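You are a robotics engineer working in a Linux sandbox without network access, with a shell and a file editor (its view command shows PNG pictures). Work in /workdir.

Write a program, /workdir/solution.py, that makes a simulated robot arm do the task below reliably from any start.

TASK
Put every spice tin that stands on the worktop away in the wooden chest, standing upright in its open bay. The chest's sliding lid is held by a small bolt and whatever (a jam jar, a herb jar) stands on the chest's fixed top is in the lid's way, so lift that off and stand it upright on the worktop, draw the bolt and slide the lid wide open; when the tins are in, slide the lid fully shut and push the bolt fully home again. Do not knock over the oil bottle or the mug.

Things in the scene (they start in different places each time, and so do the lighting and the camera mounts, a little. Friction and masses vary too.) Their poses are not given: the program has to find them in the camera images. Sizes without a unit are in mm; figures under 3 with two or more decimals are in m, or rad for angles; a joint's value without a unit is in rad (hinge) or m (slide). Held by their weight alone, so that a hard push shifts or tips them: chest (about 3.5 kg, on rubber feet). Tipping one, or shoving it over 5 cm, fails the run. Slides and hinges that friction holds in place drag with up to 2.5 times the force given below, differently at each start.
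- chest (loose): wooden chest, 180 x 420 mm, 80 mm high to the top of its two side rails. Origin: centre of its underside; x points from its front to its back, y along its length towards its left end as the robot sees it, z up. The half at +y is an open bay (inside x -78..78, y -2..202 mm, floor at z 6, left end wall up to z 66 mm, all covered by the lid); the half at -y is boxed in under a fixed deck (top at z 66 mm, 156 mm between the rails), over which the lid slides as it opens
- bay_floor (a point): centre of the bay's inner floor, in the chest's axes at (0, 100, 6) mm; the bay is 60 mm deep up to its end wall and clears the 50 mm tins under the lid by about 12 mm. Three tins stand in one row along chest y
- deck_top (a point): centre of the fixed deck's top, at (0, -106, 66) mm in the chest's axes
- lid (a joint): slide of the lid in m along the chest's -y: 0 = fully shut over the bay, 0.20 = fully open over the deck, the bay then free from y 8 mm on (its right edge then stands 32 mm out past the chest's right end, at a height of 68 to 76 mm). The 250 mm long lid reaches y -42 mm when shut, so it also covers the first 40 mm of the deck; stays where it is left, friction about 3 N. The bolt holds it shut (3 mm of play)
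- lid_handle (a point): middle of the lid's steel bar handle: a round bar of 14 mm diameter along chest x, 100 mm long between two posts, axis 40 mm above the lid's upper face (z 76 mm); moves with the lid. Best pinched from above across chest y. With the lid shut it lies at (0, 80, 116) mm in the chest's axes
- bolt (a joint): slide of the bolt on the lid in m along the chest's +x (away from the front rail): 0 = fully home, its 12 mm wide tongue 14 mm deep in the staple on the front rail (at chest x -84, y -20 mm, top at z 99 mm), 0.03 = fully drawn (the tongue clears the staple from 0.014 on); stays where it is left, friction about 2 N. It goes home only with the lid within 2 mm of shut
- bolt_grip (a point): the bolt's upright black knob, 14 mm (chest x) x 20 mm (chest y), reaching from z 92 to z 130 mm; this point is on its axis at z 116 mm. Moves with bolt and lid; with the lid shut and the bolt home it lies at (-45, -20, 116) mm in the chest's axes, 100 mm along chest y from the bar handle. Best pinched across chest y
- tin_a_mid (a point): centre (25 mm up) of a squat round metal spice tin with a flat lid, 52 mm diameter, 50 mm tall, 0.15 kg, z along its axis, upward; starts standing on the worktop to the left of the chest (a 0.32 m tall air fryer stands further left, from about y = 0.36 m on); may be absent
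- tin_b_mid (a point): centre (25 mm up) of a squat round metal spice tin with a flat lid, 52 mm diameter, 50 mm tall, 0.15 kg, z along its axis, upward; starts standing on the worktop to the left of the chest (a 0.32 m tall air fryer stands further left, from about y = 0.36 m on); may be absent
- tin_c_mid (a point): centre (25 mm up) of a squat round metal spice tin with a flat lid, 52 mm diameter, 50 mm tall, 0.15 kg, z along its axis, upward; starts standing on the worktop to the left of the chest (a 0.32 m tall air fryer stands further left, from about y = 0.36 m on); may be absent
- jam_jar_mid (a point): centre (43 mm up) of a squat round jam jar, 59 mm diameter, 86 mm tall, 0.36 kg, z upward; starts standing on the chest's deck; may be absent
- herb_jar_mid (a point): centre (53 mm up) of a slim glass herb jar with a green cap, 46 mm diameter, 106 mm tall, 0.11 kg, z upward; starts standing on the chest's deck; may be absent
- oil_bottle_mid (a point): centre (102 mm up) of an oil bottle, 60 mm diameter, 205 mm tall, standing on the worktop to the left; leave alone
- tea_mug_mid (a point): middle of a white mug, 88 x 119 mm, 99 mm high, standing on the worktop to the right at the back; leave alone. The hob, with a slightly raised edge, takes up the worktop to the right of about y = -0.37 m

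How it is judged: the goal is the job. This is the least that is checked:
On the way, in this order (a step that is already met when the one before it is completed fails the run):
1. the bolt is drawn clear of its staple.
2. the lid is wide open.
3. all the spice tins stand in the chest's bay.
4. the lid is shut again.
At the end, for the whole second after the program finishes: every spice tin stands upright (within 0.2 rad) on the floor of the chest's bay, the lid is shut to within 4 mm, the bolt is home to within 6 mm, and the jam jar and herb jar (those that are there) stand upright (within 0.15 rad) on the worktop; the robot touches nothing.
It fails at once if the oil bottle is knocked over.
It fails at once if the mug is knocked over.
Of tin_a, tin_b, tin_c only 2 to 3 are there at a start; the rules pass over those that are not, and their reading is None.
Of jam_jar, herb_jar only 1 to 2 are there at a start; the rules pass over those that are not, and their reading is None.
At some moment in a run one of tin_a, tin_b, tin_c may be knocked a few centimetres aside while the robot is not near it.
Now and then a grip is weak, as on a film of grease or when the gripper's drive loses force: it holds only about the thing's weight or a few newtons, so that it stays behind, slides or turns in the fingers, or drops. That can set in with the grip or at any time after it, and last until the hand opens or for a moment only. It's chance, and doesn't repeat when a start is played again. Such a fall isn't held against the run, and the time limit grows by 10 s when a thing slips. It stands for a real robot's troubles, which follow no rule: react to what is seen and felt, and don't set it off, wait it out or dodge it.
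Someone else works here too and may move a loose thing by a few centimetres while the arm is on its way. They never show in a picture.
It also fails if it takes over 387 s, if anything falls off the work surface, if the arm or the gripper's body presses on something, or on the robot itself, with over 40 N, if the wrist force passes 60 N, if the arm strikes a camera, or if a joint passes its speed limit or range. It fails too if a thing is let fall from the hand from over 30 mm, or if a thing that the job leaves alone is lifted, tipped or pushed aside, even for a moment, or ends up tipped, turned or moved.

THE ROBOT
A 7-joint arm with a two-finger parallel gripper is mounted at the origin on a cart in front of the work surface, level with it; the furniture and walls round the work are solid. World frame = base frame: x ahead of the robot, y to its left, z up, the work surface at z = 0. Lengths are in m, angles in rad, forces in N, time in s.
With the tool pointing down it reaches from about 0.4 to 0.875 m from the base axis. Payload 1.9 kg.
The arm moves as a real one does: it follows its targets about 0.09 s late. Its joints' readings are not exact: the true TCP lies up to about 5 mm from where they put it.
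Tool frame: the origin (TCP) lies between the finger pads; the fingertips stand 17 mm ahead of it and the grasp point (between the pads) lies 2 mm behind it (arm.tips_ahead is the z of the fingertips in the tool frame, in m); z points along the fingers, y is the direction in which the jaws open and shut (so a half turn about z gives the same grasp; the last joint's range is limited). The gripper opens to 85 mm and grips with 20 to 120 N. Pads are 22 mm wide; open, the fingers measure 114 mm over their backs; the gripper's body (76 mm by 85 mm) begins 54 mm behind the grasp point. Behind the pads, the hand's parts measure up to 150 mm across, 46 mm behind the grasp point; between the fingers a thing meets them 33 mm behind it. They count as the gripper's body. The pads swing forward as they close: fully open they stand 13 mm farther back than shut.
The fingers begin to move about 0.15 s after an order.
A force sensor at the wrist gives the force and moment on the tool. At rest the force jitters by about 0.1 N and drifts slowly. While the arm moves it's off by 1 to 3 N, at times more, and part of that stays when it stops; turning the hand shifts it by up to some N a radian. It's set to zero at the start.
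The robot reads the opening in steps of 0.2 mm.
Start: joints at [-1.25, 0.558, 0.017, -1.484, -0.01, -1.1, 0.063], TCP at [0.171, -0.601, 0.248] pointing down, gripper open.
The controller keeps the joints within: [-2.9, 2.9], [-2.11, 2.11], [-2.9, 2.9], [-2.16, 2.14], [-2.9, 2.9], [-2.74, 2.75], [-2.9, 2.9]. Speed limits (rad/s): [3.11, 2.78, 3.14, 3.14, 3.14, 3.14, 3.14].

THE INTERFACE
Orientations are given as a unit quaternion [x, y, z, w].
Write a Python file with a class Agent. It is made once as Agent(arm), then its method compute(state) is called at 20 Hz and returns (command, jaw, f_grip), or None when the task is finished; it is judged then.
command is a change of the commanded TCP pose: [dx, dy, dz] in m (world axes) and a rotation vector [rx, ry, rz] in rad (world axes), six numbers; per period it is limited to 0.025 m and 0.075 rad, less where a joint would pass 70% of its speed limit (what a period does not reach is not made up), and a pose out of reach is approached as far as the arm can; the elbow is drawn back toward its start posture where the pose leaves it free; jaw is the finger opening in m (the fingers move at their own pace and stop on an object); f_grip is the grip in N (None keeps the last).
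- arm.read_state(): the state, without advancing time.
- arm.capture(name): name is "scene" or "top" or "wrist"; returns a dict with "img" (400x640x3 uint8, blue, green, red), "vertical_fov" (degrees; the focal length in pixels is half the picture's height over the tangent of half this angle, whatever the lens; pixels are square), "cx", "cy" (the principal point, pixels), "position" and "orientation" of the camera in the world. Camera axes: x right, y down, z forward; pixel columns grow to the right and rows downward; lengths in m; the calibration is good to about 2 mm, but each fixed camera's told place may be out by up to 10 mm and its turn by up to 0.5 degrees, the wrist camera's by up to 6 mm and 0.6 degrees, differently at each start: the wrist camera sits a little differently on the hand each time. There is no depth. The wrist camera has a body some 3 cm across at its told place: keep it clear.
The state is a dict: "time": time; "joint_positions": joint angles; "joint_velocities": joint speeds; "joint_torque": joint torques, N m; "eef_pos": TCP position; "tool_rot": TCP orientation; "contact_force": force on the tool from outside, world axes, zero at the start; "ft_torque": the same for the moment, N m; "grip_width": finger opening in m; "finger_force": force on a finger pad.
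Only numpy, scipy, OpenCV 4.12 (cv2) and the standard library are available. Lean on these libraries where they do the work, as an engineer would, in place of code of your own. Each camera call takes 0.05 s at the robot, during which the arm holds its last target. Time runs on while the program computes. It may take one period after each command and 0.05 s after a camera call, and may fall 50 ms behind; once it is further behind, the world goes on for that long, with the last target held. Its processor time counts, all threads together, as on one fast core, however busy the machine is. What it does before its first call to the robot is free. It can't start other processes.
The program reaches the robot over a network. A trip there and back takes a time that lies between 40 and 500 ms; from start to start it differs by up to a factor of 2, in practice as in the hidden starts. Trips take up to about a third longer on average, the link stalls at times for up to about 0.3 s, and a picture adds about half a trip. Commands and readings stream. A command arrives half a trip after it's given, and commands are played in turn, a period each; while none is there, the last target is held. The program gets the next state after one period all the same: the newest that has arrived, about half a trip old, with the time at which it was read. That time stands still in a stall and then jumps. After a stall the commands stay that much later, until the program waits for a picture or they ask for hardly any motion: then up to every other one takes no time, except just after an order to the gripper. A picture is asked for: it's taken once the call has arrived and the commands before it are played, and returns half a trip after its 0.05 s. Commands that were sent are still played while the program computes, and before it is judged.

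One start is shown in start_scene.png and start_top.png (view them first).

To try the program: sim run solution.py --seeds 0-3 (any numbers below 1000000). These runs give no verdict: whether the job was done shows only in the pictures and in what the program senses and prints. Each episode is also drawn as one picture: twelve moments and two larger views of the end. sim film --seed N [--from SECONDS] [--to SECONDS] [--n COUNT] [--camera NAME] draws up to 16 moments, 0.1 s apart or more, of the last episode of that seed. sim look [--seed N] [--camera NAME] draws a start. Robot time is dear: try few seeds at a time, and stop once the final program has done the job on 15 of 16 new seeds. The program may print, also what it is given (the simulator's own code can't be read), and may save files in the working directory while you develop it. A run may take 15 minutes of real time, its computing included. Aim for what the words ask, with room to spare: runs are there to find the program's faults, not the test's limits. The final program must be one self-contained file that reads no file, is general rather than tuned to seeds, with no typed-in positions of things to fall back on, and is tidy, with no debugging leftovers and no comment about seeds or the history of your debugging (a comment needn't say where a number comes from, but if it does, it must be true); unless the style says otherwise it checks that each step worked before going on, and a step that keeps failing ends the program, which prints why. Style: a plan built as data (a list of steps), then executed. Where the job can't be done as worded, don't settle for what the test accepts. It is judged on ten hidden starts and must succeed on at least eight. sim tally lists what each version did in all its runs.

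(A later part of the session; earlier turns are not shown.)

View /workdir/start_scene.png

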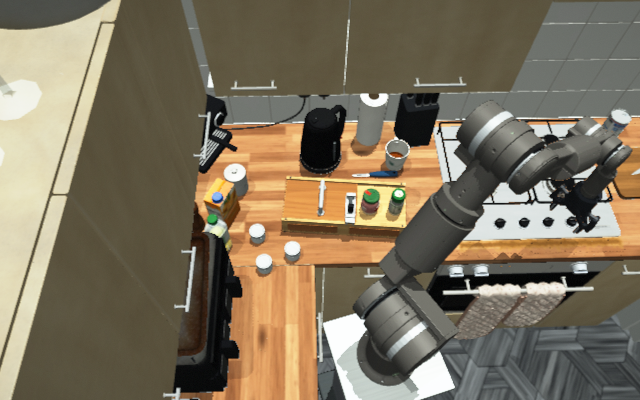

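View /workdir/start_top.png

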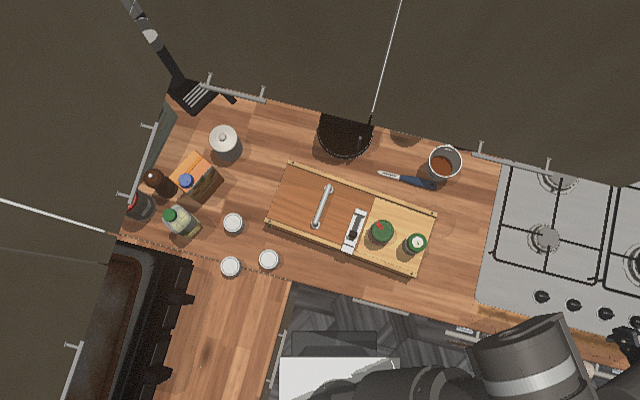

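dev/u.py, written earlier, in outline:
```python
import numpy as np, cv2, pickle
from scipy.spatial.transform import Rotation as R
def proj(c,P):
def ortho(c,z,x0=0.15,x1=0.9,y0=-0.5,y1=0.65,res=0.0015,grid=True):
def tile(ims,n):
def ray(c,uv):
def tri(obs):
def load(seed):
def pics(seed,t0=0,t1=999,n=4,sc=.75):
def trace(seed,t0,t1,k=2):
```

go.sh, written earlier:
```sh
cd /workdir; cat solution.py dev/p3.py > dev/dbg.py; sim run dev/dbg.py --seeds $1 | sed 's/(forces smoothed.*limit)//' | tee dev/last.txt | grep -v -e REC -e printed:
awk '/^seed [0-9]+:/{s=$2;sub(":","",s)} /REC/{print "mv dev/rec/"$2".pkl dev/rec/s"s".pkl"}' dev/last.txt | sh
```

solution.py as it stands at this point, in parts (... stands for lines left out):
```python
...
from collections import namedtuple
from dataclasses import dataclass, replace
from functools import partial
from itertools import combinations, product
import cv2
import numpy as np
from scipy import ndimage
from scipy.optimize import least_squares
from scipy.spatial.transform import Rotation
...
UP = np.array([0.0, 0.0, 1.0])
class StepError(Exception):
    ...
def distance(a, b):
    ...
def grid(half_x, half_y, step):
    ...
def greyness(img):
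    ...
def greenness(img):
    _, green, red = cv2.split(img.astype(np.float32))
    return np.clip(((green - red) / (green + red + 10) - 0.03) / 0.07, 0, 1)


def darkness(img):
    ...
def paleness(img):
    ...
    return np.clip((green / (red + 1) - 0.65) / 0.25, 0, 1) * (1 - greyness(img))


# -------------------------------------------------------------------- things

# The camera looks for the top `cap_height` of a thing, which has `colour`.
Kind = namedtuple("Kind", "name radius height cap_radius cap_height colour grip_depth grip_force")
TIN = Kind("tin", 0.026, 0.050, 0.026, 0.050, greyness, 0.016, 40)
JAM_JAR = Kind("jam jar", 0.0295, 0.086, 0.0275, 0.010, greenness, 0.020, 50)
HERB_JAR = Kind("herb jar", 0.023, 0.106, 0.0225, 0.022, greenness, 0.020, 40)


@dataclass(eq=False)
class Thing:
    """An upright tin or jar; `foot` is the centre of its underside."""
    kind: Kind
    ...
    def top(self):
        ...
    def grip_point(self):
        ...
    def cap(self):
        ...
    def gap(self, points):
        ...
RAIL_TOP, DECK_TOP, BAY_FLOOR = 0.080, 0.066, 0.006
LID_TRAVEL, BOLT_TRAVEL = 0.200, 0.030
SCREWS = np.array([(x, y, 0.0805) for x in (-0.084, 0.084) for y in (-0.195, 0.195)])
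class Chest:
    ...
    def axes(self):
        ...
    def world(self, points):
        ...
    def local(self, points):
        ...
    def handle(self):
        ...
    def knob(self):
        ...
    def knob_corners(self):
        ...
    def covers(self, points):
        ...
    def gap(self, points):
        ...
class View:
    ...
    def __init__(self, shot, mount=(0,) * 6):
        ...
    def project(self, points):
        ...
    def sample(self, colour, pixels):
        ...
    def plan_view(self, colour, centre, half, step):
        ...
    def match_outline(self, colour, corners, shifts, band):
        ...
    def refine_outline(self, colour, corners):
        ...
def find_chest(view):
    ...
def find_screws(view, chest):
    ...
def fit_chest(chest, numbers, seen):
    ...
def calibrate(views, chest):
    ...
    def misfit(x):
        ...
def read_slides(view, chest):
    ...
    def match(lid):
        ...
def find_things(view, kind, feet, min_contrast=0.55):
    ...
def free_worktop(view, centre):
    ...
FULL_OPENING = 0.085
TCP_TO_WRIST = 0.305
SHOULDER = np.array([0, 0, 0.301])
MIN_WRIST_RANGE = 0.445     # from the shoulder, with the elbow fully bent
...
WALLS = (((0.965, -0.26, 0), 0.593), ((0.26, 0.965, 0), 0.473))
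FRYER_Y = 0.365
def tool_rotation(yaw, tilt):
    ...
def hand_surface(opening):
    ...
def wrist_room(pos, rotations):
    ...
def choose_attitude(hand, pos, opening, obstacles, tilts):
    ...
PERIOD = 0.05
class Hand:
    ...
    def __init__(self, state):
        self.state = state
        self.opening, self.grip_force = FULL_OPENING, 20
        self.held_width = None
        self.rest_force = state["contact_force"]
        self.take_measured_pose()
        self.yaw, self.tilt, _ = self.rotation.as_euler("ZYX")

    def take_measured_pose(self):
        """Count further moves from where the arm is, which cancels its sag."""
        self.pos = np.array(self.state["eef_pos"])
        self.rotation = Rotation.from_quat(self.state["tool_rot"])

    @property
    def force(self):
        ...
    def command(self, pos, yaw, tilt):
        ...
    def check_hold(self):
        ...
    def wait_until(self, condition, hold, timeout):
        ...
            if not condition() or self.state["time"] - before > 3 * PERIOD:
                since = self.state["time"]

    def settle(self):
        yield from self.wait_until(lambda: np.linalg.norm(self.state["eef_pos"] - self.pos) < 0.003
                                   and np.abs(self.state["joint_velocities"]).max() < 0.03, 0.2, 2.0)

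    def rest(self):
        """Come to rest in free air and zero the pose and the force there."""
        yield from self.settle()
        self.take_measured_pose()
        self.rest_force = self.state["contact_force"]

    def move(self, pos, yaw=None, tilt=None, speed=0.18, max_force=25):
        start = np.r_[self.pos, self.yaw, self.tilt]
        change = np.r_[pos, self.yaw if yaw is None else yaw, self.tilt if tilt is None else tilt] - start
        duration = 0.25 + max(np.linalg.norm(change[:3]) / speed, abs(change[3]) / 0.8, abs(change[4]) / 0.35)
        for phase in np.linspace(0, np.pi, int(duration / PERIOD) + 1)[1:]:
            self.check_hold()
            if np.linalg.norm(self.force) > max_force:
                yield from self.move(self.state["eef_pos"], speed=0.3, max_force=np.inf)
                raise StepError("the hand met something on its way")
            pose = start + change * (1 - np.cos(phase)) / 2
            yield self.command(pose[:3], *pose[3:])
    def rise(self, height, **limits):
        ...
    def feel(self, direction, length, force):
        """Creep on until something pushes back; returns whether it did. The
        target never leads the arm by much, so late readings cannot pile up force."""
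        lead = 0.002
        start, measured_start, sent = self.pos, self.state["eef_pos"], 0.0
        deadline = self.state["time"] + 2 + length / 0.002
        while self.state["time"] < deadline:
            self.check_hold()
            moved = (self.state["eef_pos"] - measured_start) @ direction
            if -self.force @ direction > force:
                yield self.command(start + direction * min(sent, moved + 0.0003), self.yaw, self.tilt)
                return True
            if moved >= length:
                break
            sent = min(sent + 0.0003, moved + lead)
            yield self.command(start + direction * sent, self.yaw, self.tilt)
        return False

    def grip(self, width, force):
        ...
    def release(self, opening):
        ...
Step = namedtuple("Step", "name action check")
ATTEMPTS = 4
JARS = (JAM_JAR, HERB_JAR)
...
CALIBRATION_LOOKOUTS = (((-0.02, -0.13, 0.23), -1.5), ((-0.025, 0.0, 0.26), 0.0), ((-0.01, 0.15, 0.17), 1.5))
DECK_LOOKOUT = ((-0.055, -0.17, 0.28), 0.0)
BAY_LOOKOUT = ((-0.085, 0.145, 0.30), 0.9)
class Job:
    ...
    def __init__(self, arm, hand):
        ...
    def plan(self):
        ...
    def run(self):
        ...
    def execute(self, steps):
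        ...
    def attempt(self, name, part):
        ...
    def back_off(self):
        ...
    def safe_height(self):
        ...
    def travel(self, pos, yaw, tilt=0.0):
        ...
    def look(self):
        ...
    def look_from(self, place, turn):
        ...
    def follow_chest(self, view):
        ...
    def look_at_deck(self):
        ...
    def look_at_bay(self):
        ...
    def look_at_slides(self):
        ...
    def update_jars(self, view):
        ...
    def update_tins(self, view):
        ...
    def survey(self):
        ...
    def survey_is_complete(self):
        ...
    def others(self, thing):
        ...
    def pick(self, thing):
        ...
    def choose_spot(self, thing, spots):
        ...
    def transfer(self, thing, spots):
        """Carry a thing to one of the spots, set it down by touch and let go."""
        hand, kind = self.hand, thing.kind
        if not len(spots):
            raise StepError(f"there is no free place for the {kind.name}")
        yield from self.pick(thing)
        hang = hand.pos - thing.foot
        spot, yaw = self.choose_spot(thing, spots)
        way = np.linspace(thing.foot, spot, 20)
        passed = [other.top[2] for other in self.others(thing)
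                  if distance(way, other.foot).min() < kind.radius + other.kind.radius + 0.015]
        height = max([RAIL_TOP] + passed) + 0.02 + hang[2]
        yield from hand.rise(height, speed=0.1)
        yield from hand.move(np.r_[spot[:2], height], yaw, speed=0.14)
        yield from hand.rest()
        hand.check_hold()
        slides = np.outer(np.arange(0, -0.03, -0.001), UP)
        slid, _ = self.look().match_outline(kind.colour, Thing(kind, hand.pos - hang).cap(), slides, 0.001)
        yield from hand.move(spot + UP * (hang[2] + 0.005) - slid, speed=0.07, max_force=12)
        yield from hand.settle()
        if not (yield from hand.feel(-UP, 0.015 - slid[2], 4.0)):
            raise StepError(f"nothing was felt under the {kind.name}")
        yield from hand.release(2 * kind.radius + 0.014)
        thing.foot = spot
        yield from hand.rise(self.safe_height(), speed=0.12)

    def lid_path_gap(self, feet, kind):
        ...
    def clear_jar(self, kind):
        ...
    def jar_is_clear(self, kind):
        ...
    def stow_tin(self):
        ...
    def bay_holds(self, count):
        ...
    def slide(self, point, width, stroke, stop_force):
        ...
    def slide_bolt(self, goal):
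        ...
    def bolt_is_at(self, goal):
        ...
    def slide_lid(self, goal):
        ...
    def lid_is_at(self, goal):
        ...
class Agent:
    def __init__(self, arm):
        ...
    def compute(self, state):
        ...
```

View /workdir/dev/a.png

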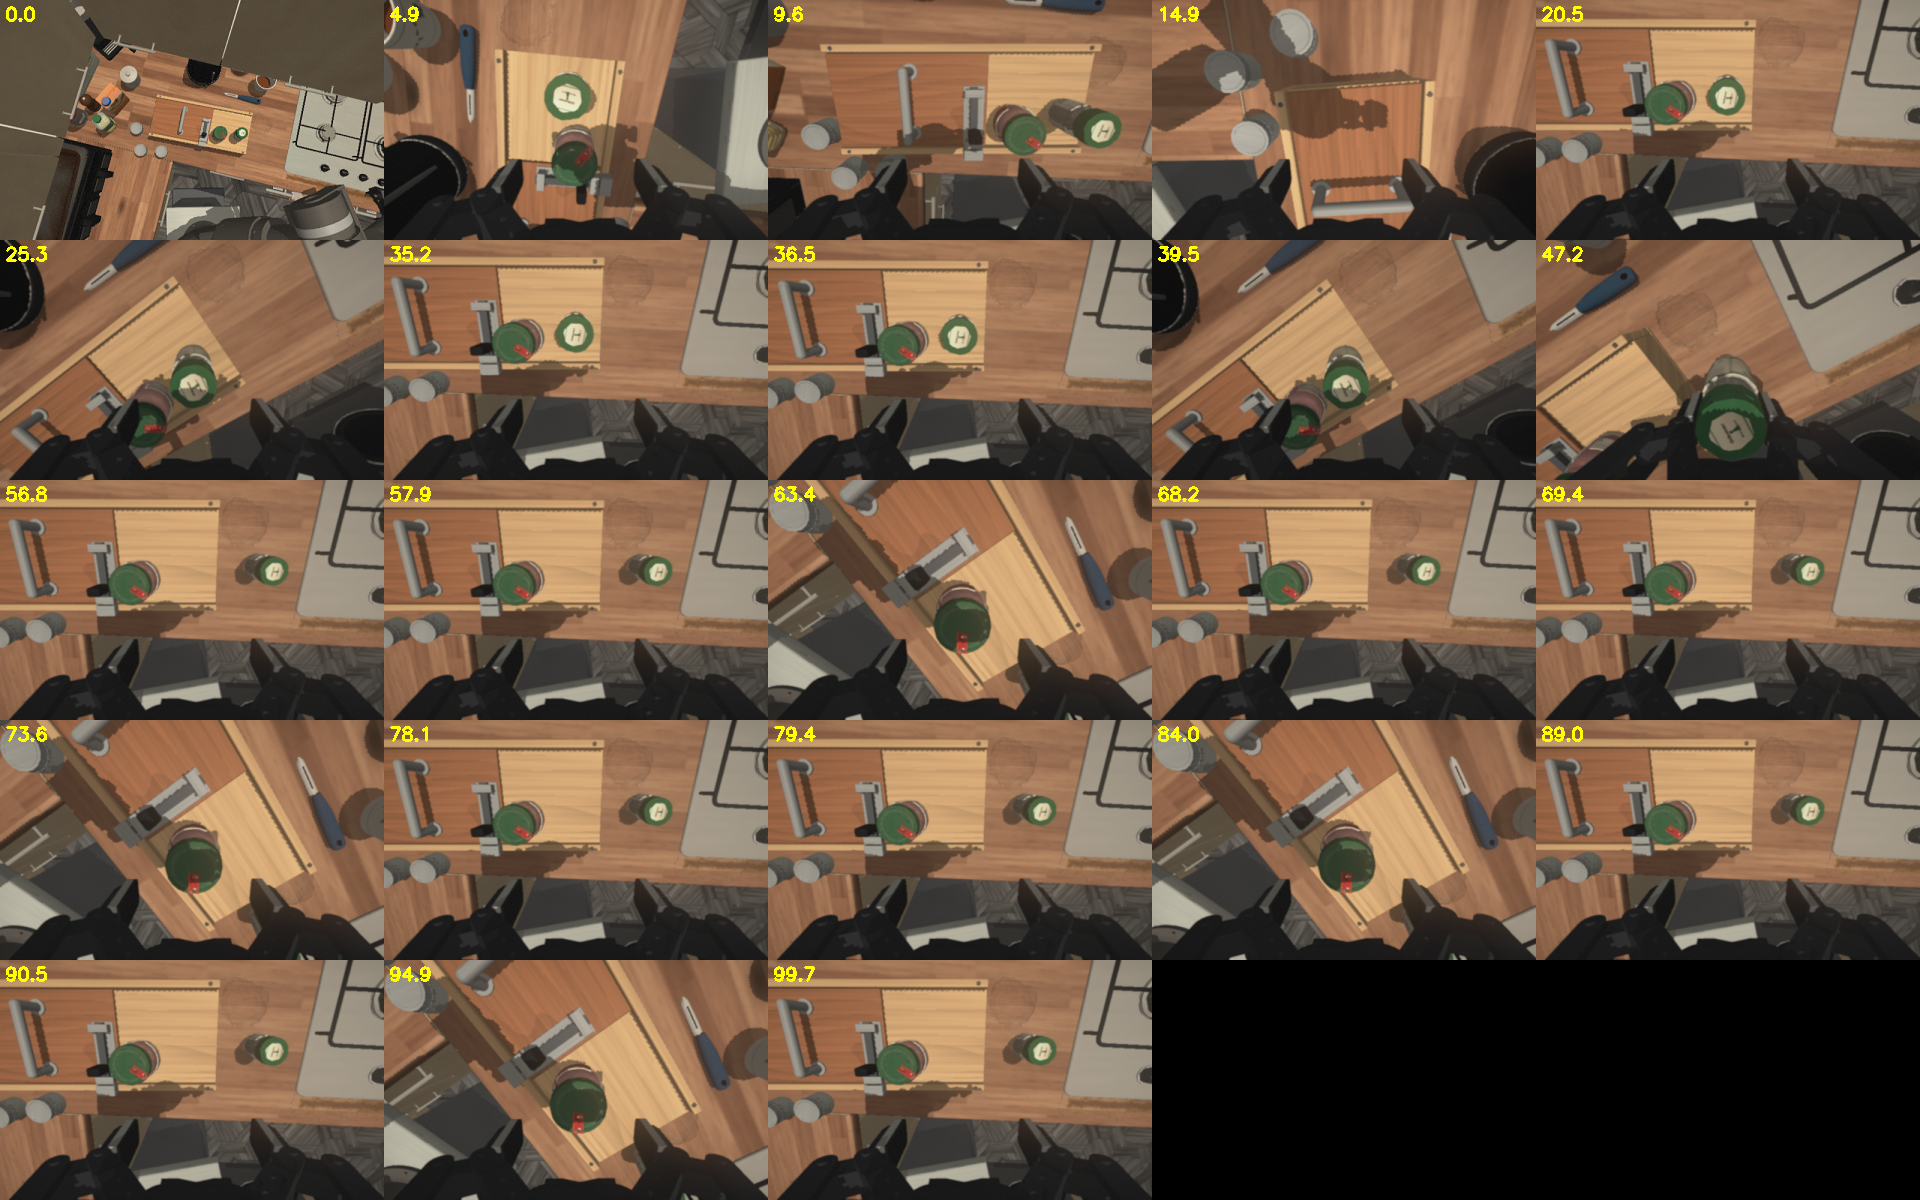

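```bash
cd /workdir/dev; python3 -c "
from u import *
trace(1,28.1,30.4);print();trace(1,44.5,46,3);print();trace(1,50,53)
P=load(1)['pics']
for t,_,c in P:
    if abs(t-63.4)<.1 or abs(t-47.2)<.1:
        im=c['img'];print(t,[im[r-2:r+3,318:323].mean((0,1)).round().tolist() for r in range(150,330,12)])
for n in ('e4','e0'):
  P,L=pickle.load(open(n+'.pkl','rb'))
  im=P[3 if n=='e4' else 1]['wrist']['img'];print([im[r-2:r+3,298:303].mean((0,1)).round().tolist() for r in range(100,230,12)])
"
```

```text
28.14 p 456.0 -156.9 151.8 lead 0.0 -0.1 0.2 F 0.2 0.1 0.2 w 66.1 ff 0.0
28.22 p 456.0 -156.9 151.7 lead -0.0 -0.0 0.0 F -0.0 0.1 -0.0 w 66.1 ff 0.0
28.29 p 456.0 -156.8 151.7 lead 0.0 -0.1 0.1 F 0.2 -0.4 0.1 w 66.1 ff 0.0
28.40 p 456.0 -156.7 151.6 lead 0.0 -0.2 0.2 F 0.2 -0.3 -0.1 w 66.1 ff 0.0
28.52 p 456.0 -156.6 151.5 lead 0.0 -0.3 0.3 F 0.0 -0.3 0.1 w 66.1 ff 0.0
28.62 p 456.0 -156.5 151.4 lead 0.1 -0.4 0.4 F -0.0 -0.4 -0.2 w 66.1 ff 0.0
28.73 p 456.0 -156.5 151.4 lead 0.1 -0.4 0.4 F -0.3 -0.3 -0.2 w 66.1 ff 0.0
28.82 p 455.9 -156.4 151.3 lead 0.1 -0.5 0.5 F 0.0 -0.3 -0.2 w 55.4 ff 0.0
28.94 p 456.0 -156.4 151.3 lead -0.0 -0.5 0.4 F 0.3 0.8 17.9 w 44.4 ff 40.4
29.04 p 456.1 -156.4 151.3 lead -0.1 -0.5 0.4 F -0.4 0.5 16.8 w 44.4 ff 40.3
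29.08 p 456.1 -156.4 151.3 lead -0.1 -0.5 0.4 F -0.5 0.5 17.6 w 44.4 ff 40.3
29.24 p 456.1 -156.4 151.3 lead -0.1 -0.5 1.2 F -1.4 0.8 20.4 w 44.4 ff 40.6
29.30 p 456.1 -156.4 151.3 lead -0.1 -0.5 6.3 F -1.8 0.5 21.8 w 44.4 ff 40.7
29.44 p 456.2 -156.5 151.3 lead -0.2 -0.4 15.1 F -2.8 2.1 24.1 w 44.4 ff 40.8
29.52 p 456.2 -156.5 151.3 lead -0.2 -0.3 18.6 F -3.0 2.4 25.3 w 44.4 ff 40.9
29.63 p 456.3 -156.5 151.2 lead -0.1 -0.2 10.0 F -3.3 2.6 26.9 w 44.4 ff 41.1
29.74 p 456.4 -156.6 151.8 lead -0.2 0.1 0.8 F -0.3 0.1 -1.6 w 44.3 ff 40.9
29.82 p 454.6 -156.4 154.2 lead 1.6 -0.1 -3.0 F -0.2 -0.1 -2.2 w 44.3 ff 40.9
29.88 p 451.5 -155.7 158.6 lead 4.7 -0.9 -7.3 F 0.2 -0.1 -1.8 w 44.3 ff 40.9
30.02 p 453.4 -156.3 169.0 lead 2.9 -0.2 -17.7 F 0.6 -0.7 0.4 w 44.3 ff 40.9
30.12 p 456.5 -157.6 166.6 lead -0.2 1.0 -15.3 F -0.9 -0.0 -0.4 w 44.3 ff 40.9
30.24 p 459.9 -159.0 156.5 lead -3.7 2.5 -5.2 F 0.4 0.1 -1.2 w 44.3 ff 40.9
30.32 p 458.2 -157.9 152.4 lead -1.9 1.4 -1.1 F -0.2 0.2 -1.9 w 44.3 ff 40.9

44.50 p 455.2 -157.6 150.7 lead -0.2 0.2 -0.7 F -0.1 0.5 -0.3 w 46.6 ff 0.0
44.67 p 455.3 -157.8 151.0 lead -0.3 0.4 -1.0 F 0.2 0.5 0.7 w 44.3 ff 40.5
44.80 p 455.2 -157.9 151.0 lead -0.3 0.6 -1.0 F 0.2 0.5 1.0 w 44.3 ff 40.5
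44.97 p 455.4 -157.6 150.9 lead -0.5 0.2 1.8 F -0.6 -1.0 6.1 w 44.3 ff 40.9
45.08 p 455.5 -157.6 150.9 lead -0.5 0.3 13.6 F -0.7 -0.6 6.6 w 44.3 ff 41.0
45.27 p 455.5 -157.6 150.9 lead -0.5 0.3 27.2 F -1.1 -0.5 8.6 w 44.3 ff 41.1
45.39 p 455.1 -157.7 151.1 lead -0.2 0.3 32.9 F 0.3 0.1 -1.7 w 44.3 ff 40.8
45.58 p 450.8 -156.3 159.5 lead 2.9 -6.2 24.4 F -0.6 -0.3 -1.9 w 44.3 ff 40.8
45.73 p 452.8 -156.7 174.8 lead -2.5 -20.6 9.1 F -0.1 -0.8 -1.8 w 44.3 ff 40.8
45.88 p 454.7 -157.6 184.4 lead -9.4 -41.5 -0.4 F -0.5 -0.1 -0.8 w 44.3 ff 40.8

50.00 p 426.0 -282.8 88.8 lead 0.2 -0.1 0.2 F 0.0 -0.2 0.1 w 44.3 ff 40.8
50.05 p 426.0 -282.8 88.8 lead 0.2 -0.1 0.2 F -0.0 -0.4 0.3 w 44.3 ff 40.8
50.15 p 426.0 -282.8 88.8 lead 0.2 -0.1 -0.1 F -0.0 -0.4 0.2 w 44.3 ff 40.8
50.33 p 426.0 -282.8 88.8 lead 0.2 -0.1 -0.7 F -0.2 -0.4 0.2 w 44.3 ff 40.8
50.42 p 426.0 -282.8 88.8 lead 0.2 -0.1 -1.3 F -0.2 -0.4 0.3 w 44.3 ff 40.8
50.52 p 426.0 -282.8 88.8 lead 0.2 -0.1 -1.8 F -0.1 -0.4 0.3 w 44.3 ff 40.8
50.60 p 426.0 -282.8 88.8 lead 0.2 -0.1 -1.8 F -0.1 -0.3 0.2 w 44.3 ff 40.8
50.72 p 426.1 -282.9 88.8 lead 0.1 0.0 -1.8 F -0.3 -0.2 0.3 w 44.3 ff 40.8
50.82 p 426.6 -283.2 88.8 lead -0.4 0.3 -1.8 F 0.3 -0.4 0.4 w 44.3 ff 40.8
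50.92 p 426.7 -283.3 88.2 lead -0.5 0.4 -1.7 F 0.6 -0.1 0.5 w 44.3 ff 40.8
51.02 p 426.4 -283.2 87.3 lead -0.3 0.4 -1.5 F 0.2 -0.2 0.5 w 44.3 ff 40.8
51.10 p 425.6 -282.8 86.8 lead 0.6 -0.1 -1.6 F 0.2 0.1 -0.1 w 44.3 ff 40.8
51.18 p 425.7 -282.5 86.7 lead 0.5 -0.4 -1.8 F 0.2 0.1 -0.2 w 44.3 ff 40.8
51.25 p 426.0 -282.2 86.7 lead 0.2 -0.7 -1.8 F 0.2 -0.2 -0.2 w 44.3 ff 40.8
51.42 p 426.1 -282.4 86.3 lead 0.1 -0.4 -1.8 F 0.3 0.1 0.5 w 44.3 ff 40.8
51.52 p 426.1 -282.7 85.5 lead 0.1 -0.2 -1.6 F 0.3 -0.6 0.0 w 44.3 ff 40.8
51.62 p 426.1 -282.8 84.9 lead 0.1 -0.1 -1.6 F 0.2 -0.3 -0.1 w 44.3 ff 40.8
51.73 p 426.2 -282.8 84.8 lead 0.0 -0.1 -0.1 F 0.4 0.3 4.8 w 44.3 ff 41.2
51.82 p 426.2 -282.8 84.8 lead 0.0 -0.1 -0.1 F 0.3 0.2 4.8 w 44.3 ff 41.2
51.90 p 426.3 -282.9 84.8 lead -0.1 -0.0 -0.1 F -0.5 0.3 5.2 w 44.3 ff 41.2
52.00 p 426.4 -283.0 84.6 lead -0.2 0.1 0.0 F -0.3 2.2 21.3 w 44.3 ff 42.5
52.10 p 426.5 -283.0 84.6 lead -0.3 0.2 0.0 F -0.9 3.1 26.0 w 44.3 ff 42.8
52.19 p 426.5 -283.0 84.6 lead -0.3 0.1 0.1 F -0.9 3.5 26.9 w 44.3 ff 42.9
52.31 p 426.3 -282.9 84.3 lead -0.1 0.1 0.3 F -0.5 0.2 0.3 w 47.8 ff 0.0
52.41 p 426.4 -283.0 84.4 lead -0.2 0.1 0.2 F 0.3 -0.1 1.3 w 59.8 ff 0.0
52.51 p 426.4 -283.0 84.4 lead -0.2 0.1 0.2 F -0.2 -0.3 1.2 w 60.0 ff 0.0
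52.62 p 426.4 -283.0 84.4 lead -0.2 0.1 2.4 F -0.0 -0.3 1.2 w 60.0 ff 0.0
52.69 p 426.4 -283.0 84.4 lead -0.2 0.1 8.8 F 0.1 -0.1 1.3 w 60.0 ff 0.0
52.79 p 426.4 -283.0 84.4 lead -0.2 0.1 18.8 F 0.0 -0.3 1.1 w 60.0 ff 0.0
52.92 p 426.4 -283.0 84.4 lead -0.2 0.1 31.6 F 0.1 -0.4 1.3 w 60.0 ff 0.0
47.25 [[93.0, 124.0, 168.0], [89.0, 120.0, 160.0], [91.0, 122.0, 166.0], [88.0, 118.0, 162.0], [78.0, 96.0, 106.0], [92.0, 112.0, 122.0], [105.0, 124.0, 133.0], [70.0, 82.0, 88.0], [38.0, 58.0, 43.0], [39.0, 60.0, 43.0], [57.0, 95.0, 55.0], [41.0, 66.0, 40.0], [92.0, 110.0, 121.0], [93.0, 112.0, 123.0], [75.0, 91.0, 100.0]]
63.35 [[112.0, 157.0, 201.0], [123.0, 174.0, 218.0], [54.0, 69.0, 100.0], [68.0, 78.0, 104.0], [46.0, 61.0, 63.0], [72.0, 103.0, 80.0], [43.0, 61.0, 52.0], [42.0, 59.0, 50.0], [41.0, 59.0, 49.0], [36.0, 42.0, 93.0], [48.0, 54.0, 151.0], [68.0, 82.0, 165.0], [69.0, 97.0, 122.0], [120.0, 170.0, 214.0], [104.0, 144.0, 188.0]]
[[116.0, 158.0, 183.0], [111.0, 151.0, 183.0], [113.0, 154.0, 183.0], [114.0, 155.0, 184.0], [110.0, 150.0, 183.0], [107.0, 145.0, 180.0], [87.0, 118.0, 146.0], [84.0, 113.0, 141.0], [82.0, 110.0, 136.0], [77.0, 104.0, 129.0], [79.0, 106.0, 132.0]]
[[114.0, 150.0, 186.0], [63.0, 81.0, 99.0], [63.0, 70.0, 84.0], [38.0, 51.0, 37.0], [36.0, 49.0, 34.0], [37.0, 50.0, 35.0], [38.0, 45.0, 82.0], [37.0, 50.0, 36.0], [36.0, 50.0, 33.0], [38.0, 52.0, 35.0], [125.0, 164.0, 205.0]]
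```

```bash
cd /workdir/dev; cat > ed.py <<'E'
def rep(*pairs):
    s=open('/workdir/solution.py').read()
    for a,b in zip(pairs[::2],pairs[1::2]):
        assert s.count(a)==1,(s.count(a),a)
        s=s.replace(a,b)
    open('/workdir/solution.py','w').write(s)
def between(a,b,new):
    s=open('/workdir/solution.py').read();i=s.index(a);j=s.index(b,i)
    open('/workdir/solution.py','w').write(s[:i]+new+s[j:])
E
python3 - <<'E'
from ed import *
rep("- 0.03) / 0.07","- 0.01) / 0.05","0.016, 40)","0.016, 30)","0.020, 40)","0.020, 30)","0.020, 50)","0.020, 40)",
"lead = 0.002","lead = 0.0013","min(sent, moved + 0.0003)","(moved - 0.0003)","length / 0.002","length / 0.001",
"hand.rise(height, speed=0.1)","hand.rise(height, speed=0.08, max_force=45)",
"(hang[2] + 0.005)","(hang[2] + 0.003)",
'''        self.take_measured_pose()
        self.yaw, self''','''        self.pos = np.array(state["eef_pos"])
        self.rotation = Rotation.from_quat(state["tool_rot"])
        self.yaw, self''')
between("    def take_measured_pose","    @property\n    def force","")
between("    def rest(","    def move(",'''    def rest(self):
        """Come to rest in free air, zero the force and bring the summed-up target
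        in line with the measured pose. Small differences are mostly joint friction."""
        yield from self.settle()
        self.rest_force = self.state["contact_force"]
        offset = self.state["eef_pos"] - self.pos
        turn = (Rotation.from_quat(self.state["tool_rot"]) * self.rotation.inv()).as_rotvec()
        share = 1.0 if np.linalg.norm(offset) > 0.003 or np.linalg.norm(turn) > 0.02 else 0.25
        self.pos = self.pos + share * offset
        self.rotation = Rotation.from_rotvec(share * turn) * self.rotation

''')
E
time sh go.sh 1; python3 -c "
from u import *
evs(1,15);pics(1,30,n=5,sc=.6)"
```

View /workdir/dev/a.png

```text
seed 1: ran (118.91 s, 1.21 s of it while the program computed)
  peaks : {'wrist_N': 41.26, 'joint_speed': 0.39}; upsets: ['tin_b knocked at 34.6 s']
    76.2 draw the bolt: the hand met something on its way
    81.7 draw the bolt: not achieved yet
    89.0 draw the bolt: the hand met something on its way
    92.6 draw the bolt: not achieved yet
    99.8 draw the bolt: the hand met something on its way
    103.5 draw the bolt: not achieved yet
    110.9 draw the bolt: the hand met something on its way
    116.5 draw the bolt: not achieved yet
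    116.5 stopping: could not draw the bolt in 4 attempts
seed 1 drawn, picture: /workdir/pics/film_13_1.png
1 run
20.5 find_screws (([0, 2]), ([-0.8, -1. ]), -0.001)
20.5 look_at_deck from 15.8 [('jam jar', ([ 0.4587, -0.0721,  0.066 ])), ('herb jar', ([ 0.4542, -0.1557,  0.066 ]))]
20.5 choose_attitude (([-0.8302,  0.    ,  0.0195]), ([ 0.4542, -0.1557,  0.152 ]))
29.0 grip from 28.0 (0.044615999999999996, 31.18274730630219, ([-1.3,  1.2, 16.6]))
29.0 choose_attitude (([-0.786 ,  0.    ,  0.0281]), ([ 0.4263, -0.2829,  0.086 ]))
36.7 feel from 34.2 (True, ([ 0.426 , -0.2828,  0.0852]), ([ 0.8,  1.8, 15.6]))
41.8 find_screws (([0, 2]), ([-1.1, -1. ]), -0.0004)
41.8 look_at_deck from 38.6 [('jam jar', ([ 0.4585, -0.0721,  0.066 ])), ('herb jar', ([ 0.4263, -0.2803,  0.    ]))]
43.0 find_screws (([0, 2]), ([-1. , -1.1]), 0.001)
43.0 look_at_deck from 41.8 [('jam jar', ([ 0.459 , -0.0721,  0.066 ])), ('herb jar', ([ 0.426 , -0.2803,  0.    ]))]
43.0 choose_attitude (([0.7443, 0.    , 0.0201]), ([ 0.459 , -0.0721,  0.132 ]))
52.2 grip from 51.2 (0.056953, 38.423565204720944, ([ 4.4,  1.6, 26.5]))
52.2 choose_attitude (([0.4804, 0.    , 0.0194]), ([ 0.3503, -0.3069,  0.066 ]))
62.3 feel from 59.3 (True, ([ 0.3513, -0.3069,  0.0658]), ([-1.8, -0.3, 12.4]))
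67.5 find_screws (([0, 2]), ([-1.1, -1. ]), -0.0005)
67.5 look_at_deck from 64.2 [('jam jar', ([ 0.3532, -0.3038,  0.    ])), ('herb jar', ([ 0.4263, -0.2804,  0.    ]))]
70.2 find_screws (([0, 1, 2, 3]), ([-0.,  0.]), 0.0003)
70.2 read_slides [ 0.5059  0.0031 -0.211  -0.0004 -0.0003]
75.0 grip from 73.9 (0.019434999999999997, 28.1644606590271, ([-3.4, -8.6,  7.9]))
76.2 PRINT draw the bolt: the hand met something on its way
81.7 find_screws (([0, 1, 2, 3]), ([0.1, 0.1]), 0.0003)
81.7 read_slides [ 0.5059  0.0031 -0.211  -0.0002  0.0027]
81.7 PRINT draw the bolt: not achieved yet
83.0 find_screws (([0, 1, 2, 3]), ([0.1, 0. ]), 0.0003)
83.0 read_slides [ 0.5059  0.0031 -0.211  -0.0002  0.0029]
87.8 grip from 86.7 (0.019434999999999997, 28.84183019399643, ([ -4.6, -13.9,  11.1]))
89.0 PRINT draw the bolt: the hand met something on its way
92.6 find_screws (([0, 1, 2, 3]), ([0.1, 0.1]), -0.0001)
92.6 read_slides [ 0.5059  0.0031 -0.211  -0.0001  0.0052]
92.6 PRINT draw the bolt: not achieved yet
93.7 find_screws (([0, 1, 2, 3]), ([0. , 0.1]), -0.0001)
93.7 read_slides [ 0.5059  0.0031 -0.211  -0.0003  0.0054]
98.5 grip from 97.5 (0.019434999999999997, 28.93930345773697, ([ -5.4, -15.2,  11.6]))
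99.8 PRINT draw the bolt: the hand met something on its way
103.5 find_screws (([0, 1, 2, 3]), ([0.2, 0. ]), 0.0003)
103.5 read_slides [ 0.5059  0.0031 -0.211  -0.0002  0.0089]
103.5 PRINT draw the bolt: not achieved yet
104.6 find_screws (([0, 1, 2, 3]), ([0.2, 0.1]), 0.0001)
104.6 read_slides [ 0.5059  0.0031 -0.211  -0.0001  0.0092]
109.5 grip from 108.3 (0.019434999999999997, 28.87937754392624, ([-4. , -9.1,  9. ]))
110.9 PRINT draw the bolt: the hand met something on its way
116.5 find_screws (([0, 1, 2, 3]), ([0.1, 0.1]), 0.0)
116.5 read_slides [ 0.5059  0.0031 -0.211  -0.0001  0.0125]
116.5 PRINT draw the bolt: not achieved yet
116.5 PRINT stopping: could not draw the bolt in 4 attempts

real	1m24.159s
user	0m0.034s
sys	0m0.012s
```

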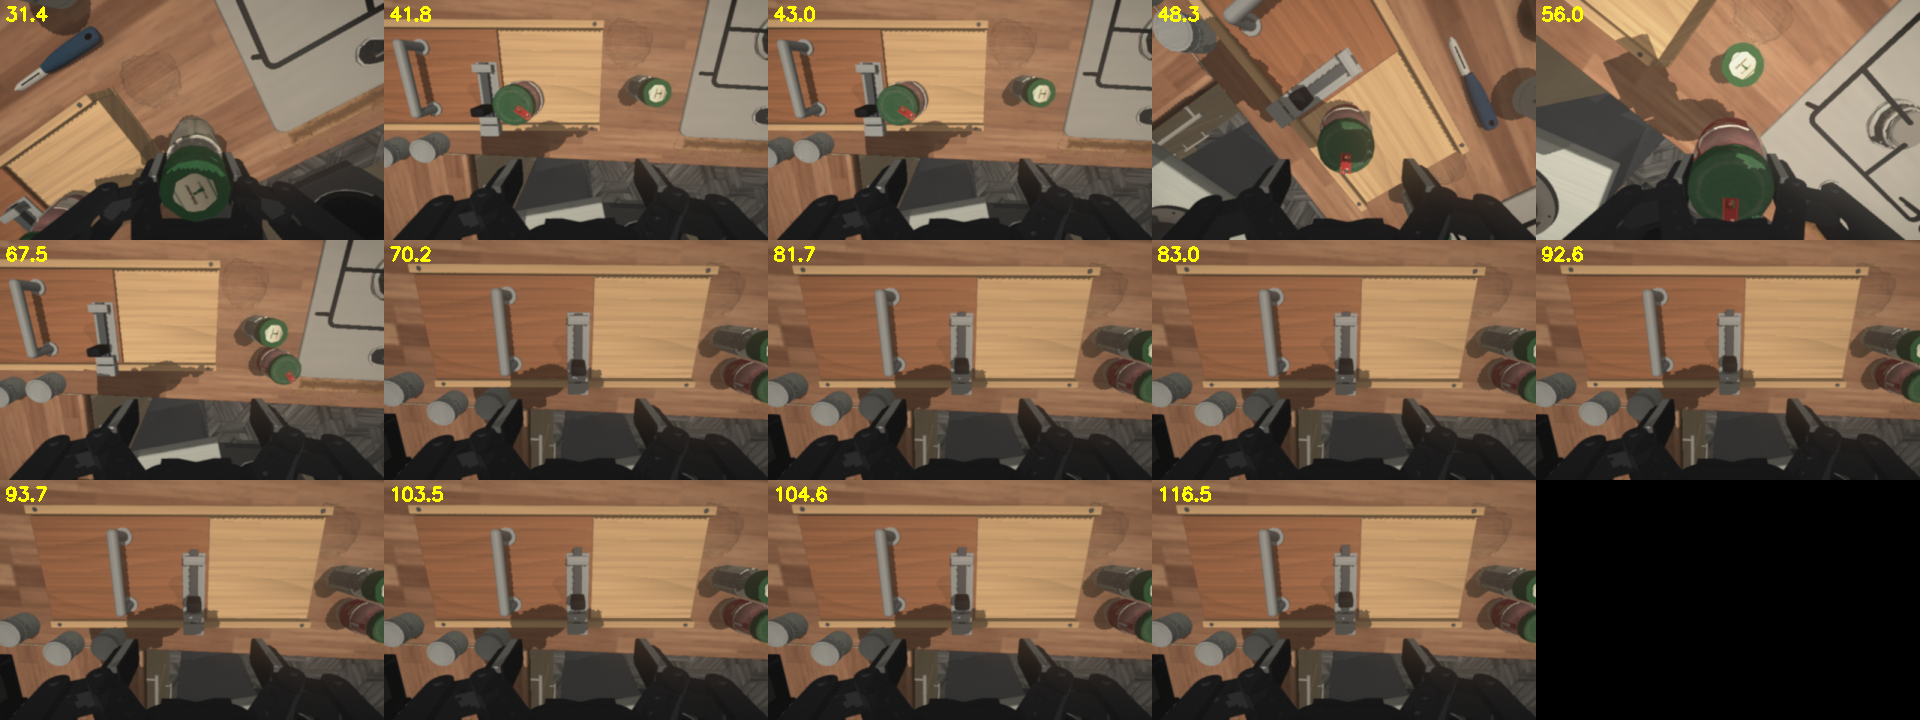

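```bash
cd /workdir/dev; python3 -c "
from u import *
trace(1,73.6,77.4);print();trace(1,87.3,89.6);print();trace(1,51.6,53.2,3);print();trace(1,61.6,63.2)"
```

```text
73.62 p 457.4 -6.5 124.9 lead 0.1 -0.1 -2.9 F -0.7 0.6 -0.1 w 50.0 ff 0.0
73.69 p 457.3 -6.5 123.1 lead 0.1 -0.1 -1.1 F -0.0 -0.0 -0.3 w 50.0 ff 0.0
73.78 p 457.3 -6.5 122.1 lead 0.1 -0.1 -0.1 F -0.3 -0.4 -0.4 w 50.0 ff 0.0
73.92 p 457.4 -6.4 122.0 lead 0.0 -0.2 -0.0 F 0.0 0.0 0.0 w 50.0 ff 0.0
74.00 p 457.4 -6.4 122.0 lead 0.0 -0.2 -0.0 F 0.1 0.0 0.3 w 50.0 ff 0.0
74.12 p 457.4 -6.3 122.0 lead 0.0 -0.2 0.0 F 0.0 0.1 -0.0 w 50.0 ff 0.0
74.22 p 457.4 -6.3 122.0 lead 0.0 -0.3 0.0 F -0.0 0.1 0.0 w 50.0 ff 0.0
74.32 p 457.4 -6.2 122.0 lead 0.1 -0.3 0.0 F 0.1 0.2 0.2 w 50.0 ff 0.0
74.40 p 457.4 -6.2 122.0 lead 0.1 -0.4 0.0 F -0.1 0.0 0.0 w 50.0 ff 0.0
74.45 p 457.4 -6.2 122.0 lead 0.1 -0.4 0.0 F -0.0 0.1 0.0 w 47.7 ff 0.0
74.54 p 457.4 -6.1 122.0 lead 0.1 -0.4 0.0 F 0.0 0.1 -0.1 w 34.3 ff 0.0
74.70 p 457.2 -6.9 122.1 lead 0.2 0.4 -0.1 F -3.5 -8.8 7.6 w 19.4 ff 28.2
74.82 p 457.2 -6.9 122.1 lead 0.2 0.3 -0.1 F -3.3 -8.6 7.8 w 19.4 ff 28.2
74.88 p 457.2 -6.9 122.1 lead 0.2 0.3 -0.1 F -3.3 -8.3 7.9 w 19.4 ff 28.2
75.01 p 457.2 -6.9 122.1 lead 0.2 0.3 -0.1 F -3.4 -8.6 7.9 w 19.4 ff 28.2
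75.12 p 457.2 -6.9 122.1 lead 0.4 0.3 -0.1 F -3.5 -8.5 7.8 w 19.4 ff 28.2
75.19 p 457.2 -6.9 122.1 lead 0.7 0.2 -0.1 F -3.4 -8.5 8.0 w 19.4 ff 28.2
75.30 p 457.2 -6.9 122.1 lead 1.2 0.1 -0.1 F -3.3 -8.5 7.9 w 19.4 ff 28.2
75.41 p 457.2 -6.9 122.1 lead 1.8 0.0 -0.1 F -3.4 -8.5 7.7 w 19.4 ff 28.2
75.51 p 457.2 -6.9 122.1 lead 2.5 -0.1 -0.1 F -3.3 -8.6 7.9 w 19.4 ff 28.2
75.62 p 457.2 -6.9 122.1 lead 3.4 -0.3 -0.1 F -3.3 -8.5 7.9 w 19.4 ff 28.2
75.72 p 457.2 -6.9 122.1 lead 4.4 -0.5 -0.1 F -3.2 -8.4 8.0 w 19.4 ff 28.2
75.82 p 457.2 -7.1 121.9 lead 5.5 -0.6 0.1 F -3.7 -3.9 17.8 w 19.4 ff 29.5
75.92 p 457.1 -7.1 121.8 lead 6.7 -0.8 0.2 F -3.4 -2.9 25.3 w 19.4 ff 30.4
76.00 p 457.1 -7.1 121.7 lead 6.7 -0.8 0.3 F -3.6 -2.9 31.2 w 19.4 ff 31.2
76.08 p 457.3 -7.1 121.7 lead 2.4 -0.3 0.2 F -4.2 -3.7 35.5 w 19.4 ff 31.8
76.20 p 458.2 -7.1 121.7 lead -1.0 0.0 0.0 F -5.0 -8.6 33.4 w 19.4 ff 31.5
76.30 p 459.0 -7.2 121.7 lead -1.9 0.0 0.0 F -6.2 -13.3 35.3 w 19.4 ff 31.7
76.41 p 460.1 -7.4 121.7 lead -3.0 0.3 0.0 F -5.4 -12.2 34.0 w 19.4 ff 31.6
76.49 p 460.4 -7.5 121.7 lead -3.2 0.4 0.0 F -5.0 -11.9 36.0 w 19.4 ff 31.9
76.61 p 460.3 -7.8 121.7 lead -3.2 0.7 0.1 F -2.7 -2.5 37.0 w 19.4 ff 32.0
76.67 p 460.2 -7.9 121.6 lead -3.0 0.7 0.2 F -0.3 -1.6 40.8 w 19.4 ff 32.5
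76.82 p 460.2 -7.8 121.6 lead -3.0 0.7 0.1 F 1.5 -2.3 34.6 w 19.4 ff 31.6
76.90 p 460.1 -7.9 121.6 lead -3.0 0.7 0.1 F 1.8 -2.3 34.5 w 19.4 ff 31.6
77.00 p 460.1 -7.9 121.6 lead -3.0 0.7 0.1 F 2.0 -2.0 34.2 w 19.4 ff 31.6
77.08 p 460.1 -7.9 121.6 lead -3.0 0.7 0.1 F 2.1 -1.9 34.2 w 19.4 ff 31.6
77.14 p 460.1 -7.9 121.6 lead -3.0 0.7 0.1 F 2.0 -2.0 34.0 w 19.4 ff 31.6
77.29 p 460.1 -7.9 121.6 lead -3.0 0.7 0.1 F 2.5 -1.7 33.8 w 19.4 ff 31.5
77.38 p 460.1 -7.9 121.6 lead -3.0 0.8 0.1 F 2.5 -1.4 33.7 w 19.4 ff 31.5

87.36 p 460.5 -7.1 121.9 lead 0.1 -0.3 0.1 F -0.0 -0.0 -0.3 w 29.2 ff 0.0
87.46 p 460.4 -7.3 122.0 lead 0.2 -0.1 0.0 F -5.1 -14.8 12.0 w 19.4 ff 29.0
87.55 p 460.4 -7.4 122.0 lead 0.2 -0.0 -0.0 F -4.8 -13.9 10.9 w 19.4 ff 28.9
87.66 p 460.4 -7.4 122.0 lead 0.2 0.0 -0.0 F -4.8 -13.8 11.0 w 19.4 ff 28.8
87.76 p 460.4 -7.4 122.0 lead 0.2 0.0 -0.0 F -4.6 -13.9 11.1 w 19.4 ff 28.8
87.85 p 460.4 -7.4 122.0 lead 0.3 -0.0 -0.0 F -4.7 -13.8 11.0 w 19.4 ff 28.8
87.94 p 460.4 -7.4 122.0 lead 0.6 -0.1 -0.0 F -4.8 -14.0 11.2 w 19.4 ff 28.8
88.02 p 460.4 -7.4 122.0 lead 1.0 -0.2 -0.0 F -4.6 -13.7 11.0 w 19.4 ff 28.8
88.15 p 460.4 -7.4 122.0 lead 1.6 -0.3 -0.0 F -4.7 -13.9 11.1 w 19.4 ff 28.8
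88.25 p 460.4 -7.4 122.0 lead 2.2 -0.4 -0.0 F -4.7 -14.0 11.0 w 19.4 ff 28.8
88.35 p 460.4 -7.4 122.0 lead 3.0 -0.6 -0.0 F -4.7 -13.9 11.0 w 19.4 ff 28.8
88.46 p 460.4 -7.4 122.0 lead 3.9 -0.8 -0.0 F -4.7 -13.9 11.1 w 19.4 ff 28.8
88.56 p 460.4 -7.4 122.0 lead 4.9 -1.0 -0.0 F -4.7 -13.9 11.1 w 19.4 ff 28.8
88.65 p 460.4 -7.4 122.0 lead 6.0 -1.2 0.0 F -5.2 -14.0 13.6 w 19.4 ff 29.1
88.76 p 460.4 -7.4 121.7 lead 6.0 -1.2 0.2 F -5.4 -13.7 27.6 w 19.4 ff 31.0
88.86 p 460.3 -7.4 121.6 lead 2.3 -0.4 0.2 F -4.4 -13.4 33.9 w 19.4 ff 31.8
88.96 p 460.6 -7.6 121.7 lead -0.2 0.2 0.1 F -4.9 -9.3 32.3 w 19.4 ff 31.6
89.05 p 461.6 -7.9 121.7 lead -1.2 0.5 0.1 F -4.7 -8.6 32.4 w 19.4 ff 31.6
89.13 p 462.5 -8.1 121.7 lead -2.1 0.7 0.1 F -4.4 -7.2 32.1 w 19.4 ff 31.6
89.26 p 462.9 -8.2 121.6 lead -2.5 0.8 0.1 F -4.0 -7.6 34.2 w 19.4 ff 31.8
89.33 p 462.9 -8.2 121.6 lead -2.5 0.8 0.1 F -4.1 -7.7 34.2 w 19.4 ff 31.8
89.45 p 462.8 -8.3 121.5 lead -2.4 0.9 0.2 F -1.0 -5.3 39.2 w 19.4 ff 32.4
89.53 p 462.8 -8.3 121.5 lead -2.4 0.9 0.2 F -0.7 -5.4 37.8 w 19.4 ff 32.2

51.60 p 459.3 -71.3 131.5 lead 1.1 -0.1 0.5 F -0.2 -0.1 -0.3 w 78.9 ff 0.0
51.75 p 459.1 -71.2 131.4 lead 1.3 -0.1 0.6 F 0.1 -0.1 -0.4 w 77.6 ff 0.0
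51.89 p 458.9 -71.3 131.5 lead 1.4 0.0 0.5 F -1.5 2.6 26.2 w 58.0 ff 23.3
52.02 p 459.0 -71.4 131.7 lead 1.4 0.1 0.3 F -0.4 3.5 31.6 w 57.1 ff 37.9
52.17 p 458.9 -71.4 131.8 lead 1.5 0.1 0.2 F 2.7 1.6 28.2 w 57.0 ff 38.2
52.33 p 458.7 -71.4 131.8 lead 1.6 0.1 3.4 F 4.0 1.0 25.2 w 57.0 ff 38.6
52.48 p 458.6 -71.5 131.9 lead 1.8 0.1 12.5 F 3.7 0.8 22.7 w 57.0 ff 38.9
52.62 p 458.4 -71.5 131.9 lead 1.9 0.2 25.4 F 3.3 0.3 20.8 w 57.0 ff 39.1
52.77 p 458.4 -71.5 132.0 lead 2.0 0.2 39.3 F 0.6 0.5 16.7 w 56.8 ff 39.7
52.94 p 456.1 -71.0 133.7 lead 4.3 -0.3 49.5 F -0.2 0.2 -4.7 w 56.4 ff 42.2
53.10 p 458.0 -70.6 147.1 lead 2.4 -0.7 43.4 F -0.4 0.1 -4.5 w 56.4 ff 42.3

61.62 p 351.1 -306.8 67.4 lead -0.8 -0.2 -1.2 F -0.3 -0.4 0.3 w 56.4 ff 42.3
61.71 p 350.8 -307.0 66.9 lead -0.5 0.1 -1.2 F 0.1 -0.2 -0.1 w 56.4 ff 42.3
61.81 p 350.6 -307.2 66.8 lead -0.4 0.3 -1.2 F -0.0 -0.2 0.2 w 56.4 ff 42.3
61.91 p 350.6 -307.2 66.8 lead -0.3 0.3 -1.2 F -0.1 -0.3 0.2 w 56.4 ff 42.3
62.03 p 350.7 -307.1 66.7 lead -0.4 0.1 -1.2 F 0.2 0.0 0.4 w 56.4 ff 42.3
62.10 p 350.9 -307.2 66.7 lead -0.7 0.3 -1.2 F 0.0 -0.4 0.5 w 56.4 ff 42.3
62.24 p 351.3 -307.0 65.9 lead -1.0 0.0 0.4 F -1.7 -0.1 10.6 w 56.6 ff 44.0
62.33 p 351.3 -306.9 65.8 lead -1.0 0.0 0.4 F -1.7 -0.4 12.5 w 56.6 ff 44.3
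62.42 p 351.3 -306.9 65.8 lead -1.0 0.0 0.4 F -1.8 -0.3 12.6 w 56.6 ff 44.3
62.50 p 351.3 -306.9 65.8 lead -1.0 0.0 0.4 F -1.8 -0.5 12.5 w 56.6 ff 44.3
62.60 p 351.3 -306.9 65.8 lead -1.0 -0.0 0.4 F -1.8 -0.2 12.6 w 56.6 ff 44.3
62.73 p 351.3 -306.9 65.8 lead -1.0 -0.0 0.4 F -1.7 -0.4 12.4 w 56.6 ff 44.3
62.82 p 351.3 -306.8 65.7 lead -1.0 -0.1 0.5 F -0.2 0.5 2.7 w 60.0 ff 0.1
62.91 p 351.3 -306.9 65.8 lead -1.0 -0.1 0.4 F 0.3 0.1 3.6 w 72.2 ff 0.0
63.01 p 351.3 -306.9 65.8 lead -1.0 -0.1 0.4 F 0.1 -0.2 3.4 w 73.0 ff 0.0
63.12 p 350.4 -306.2 65.5 lead -0.2 -0.7 2.8 F 0.0 -0.2 3.6 w 73.0 ff 0.0
63.19 p 350.3 -306.2 65.5 lead -0.1 -0.8 9.0 F 0.1 -0.0 3.5 w 73.0 ff 0.0
```

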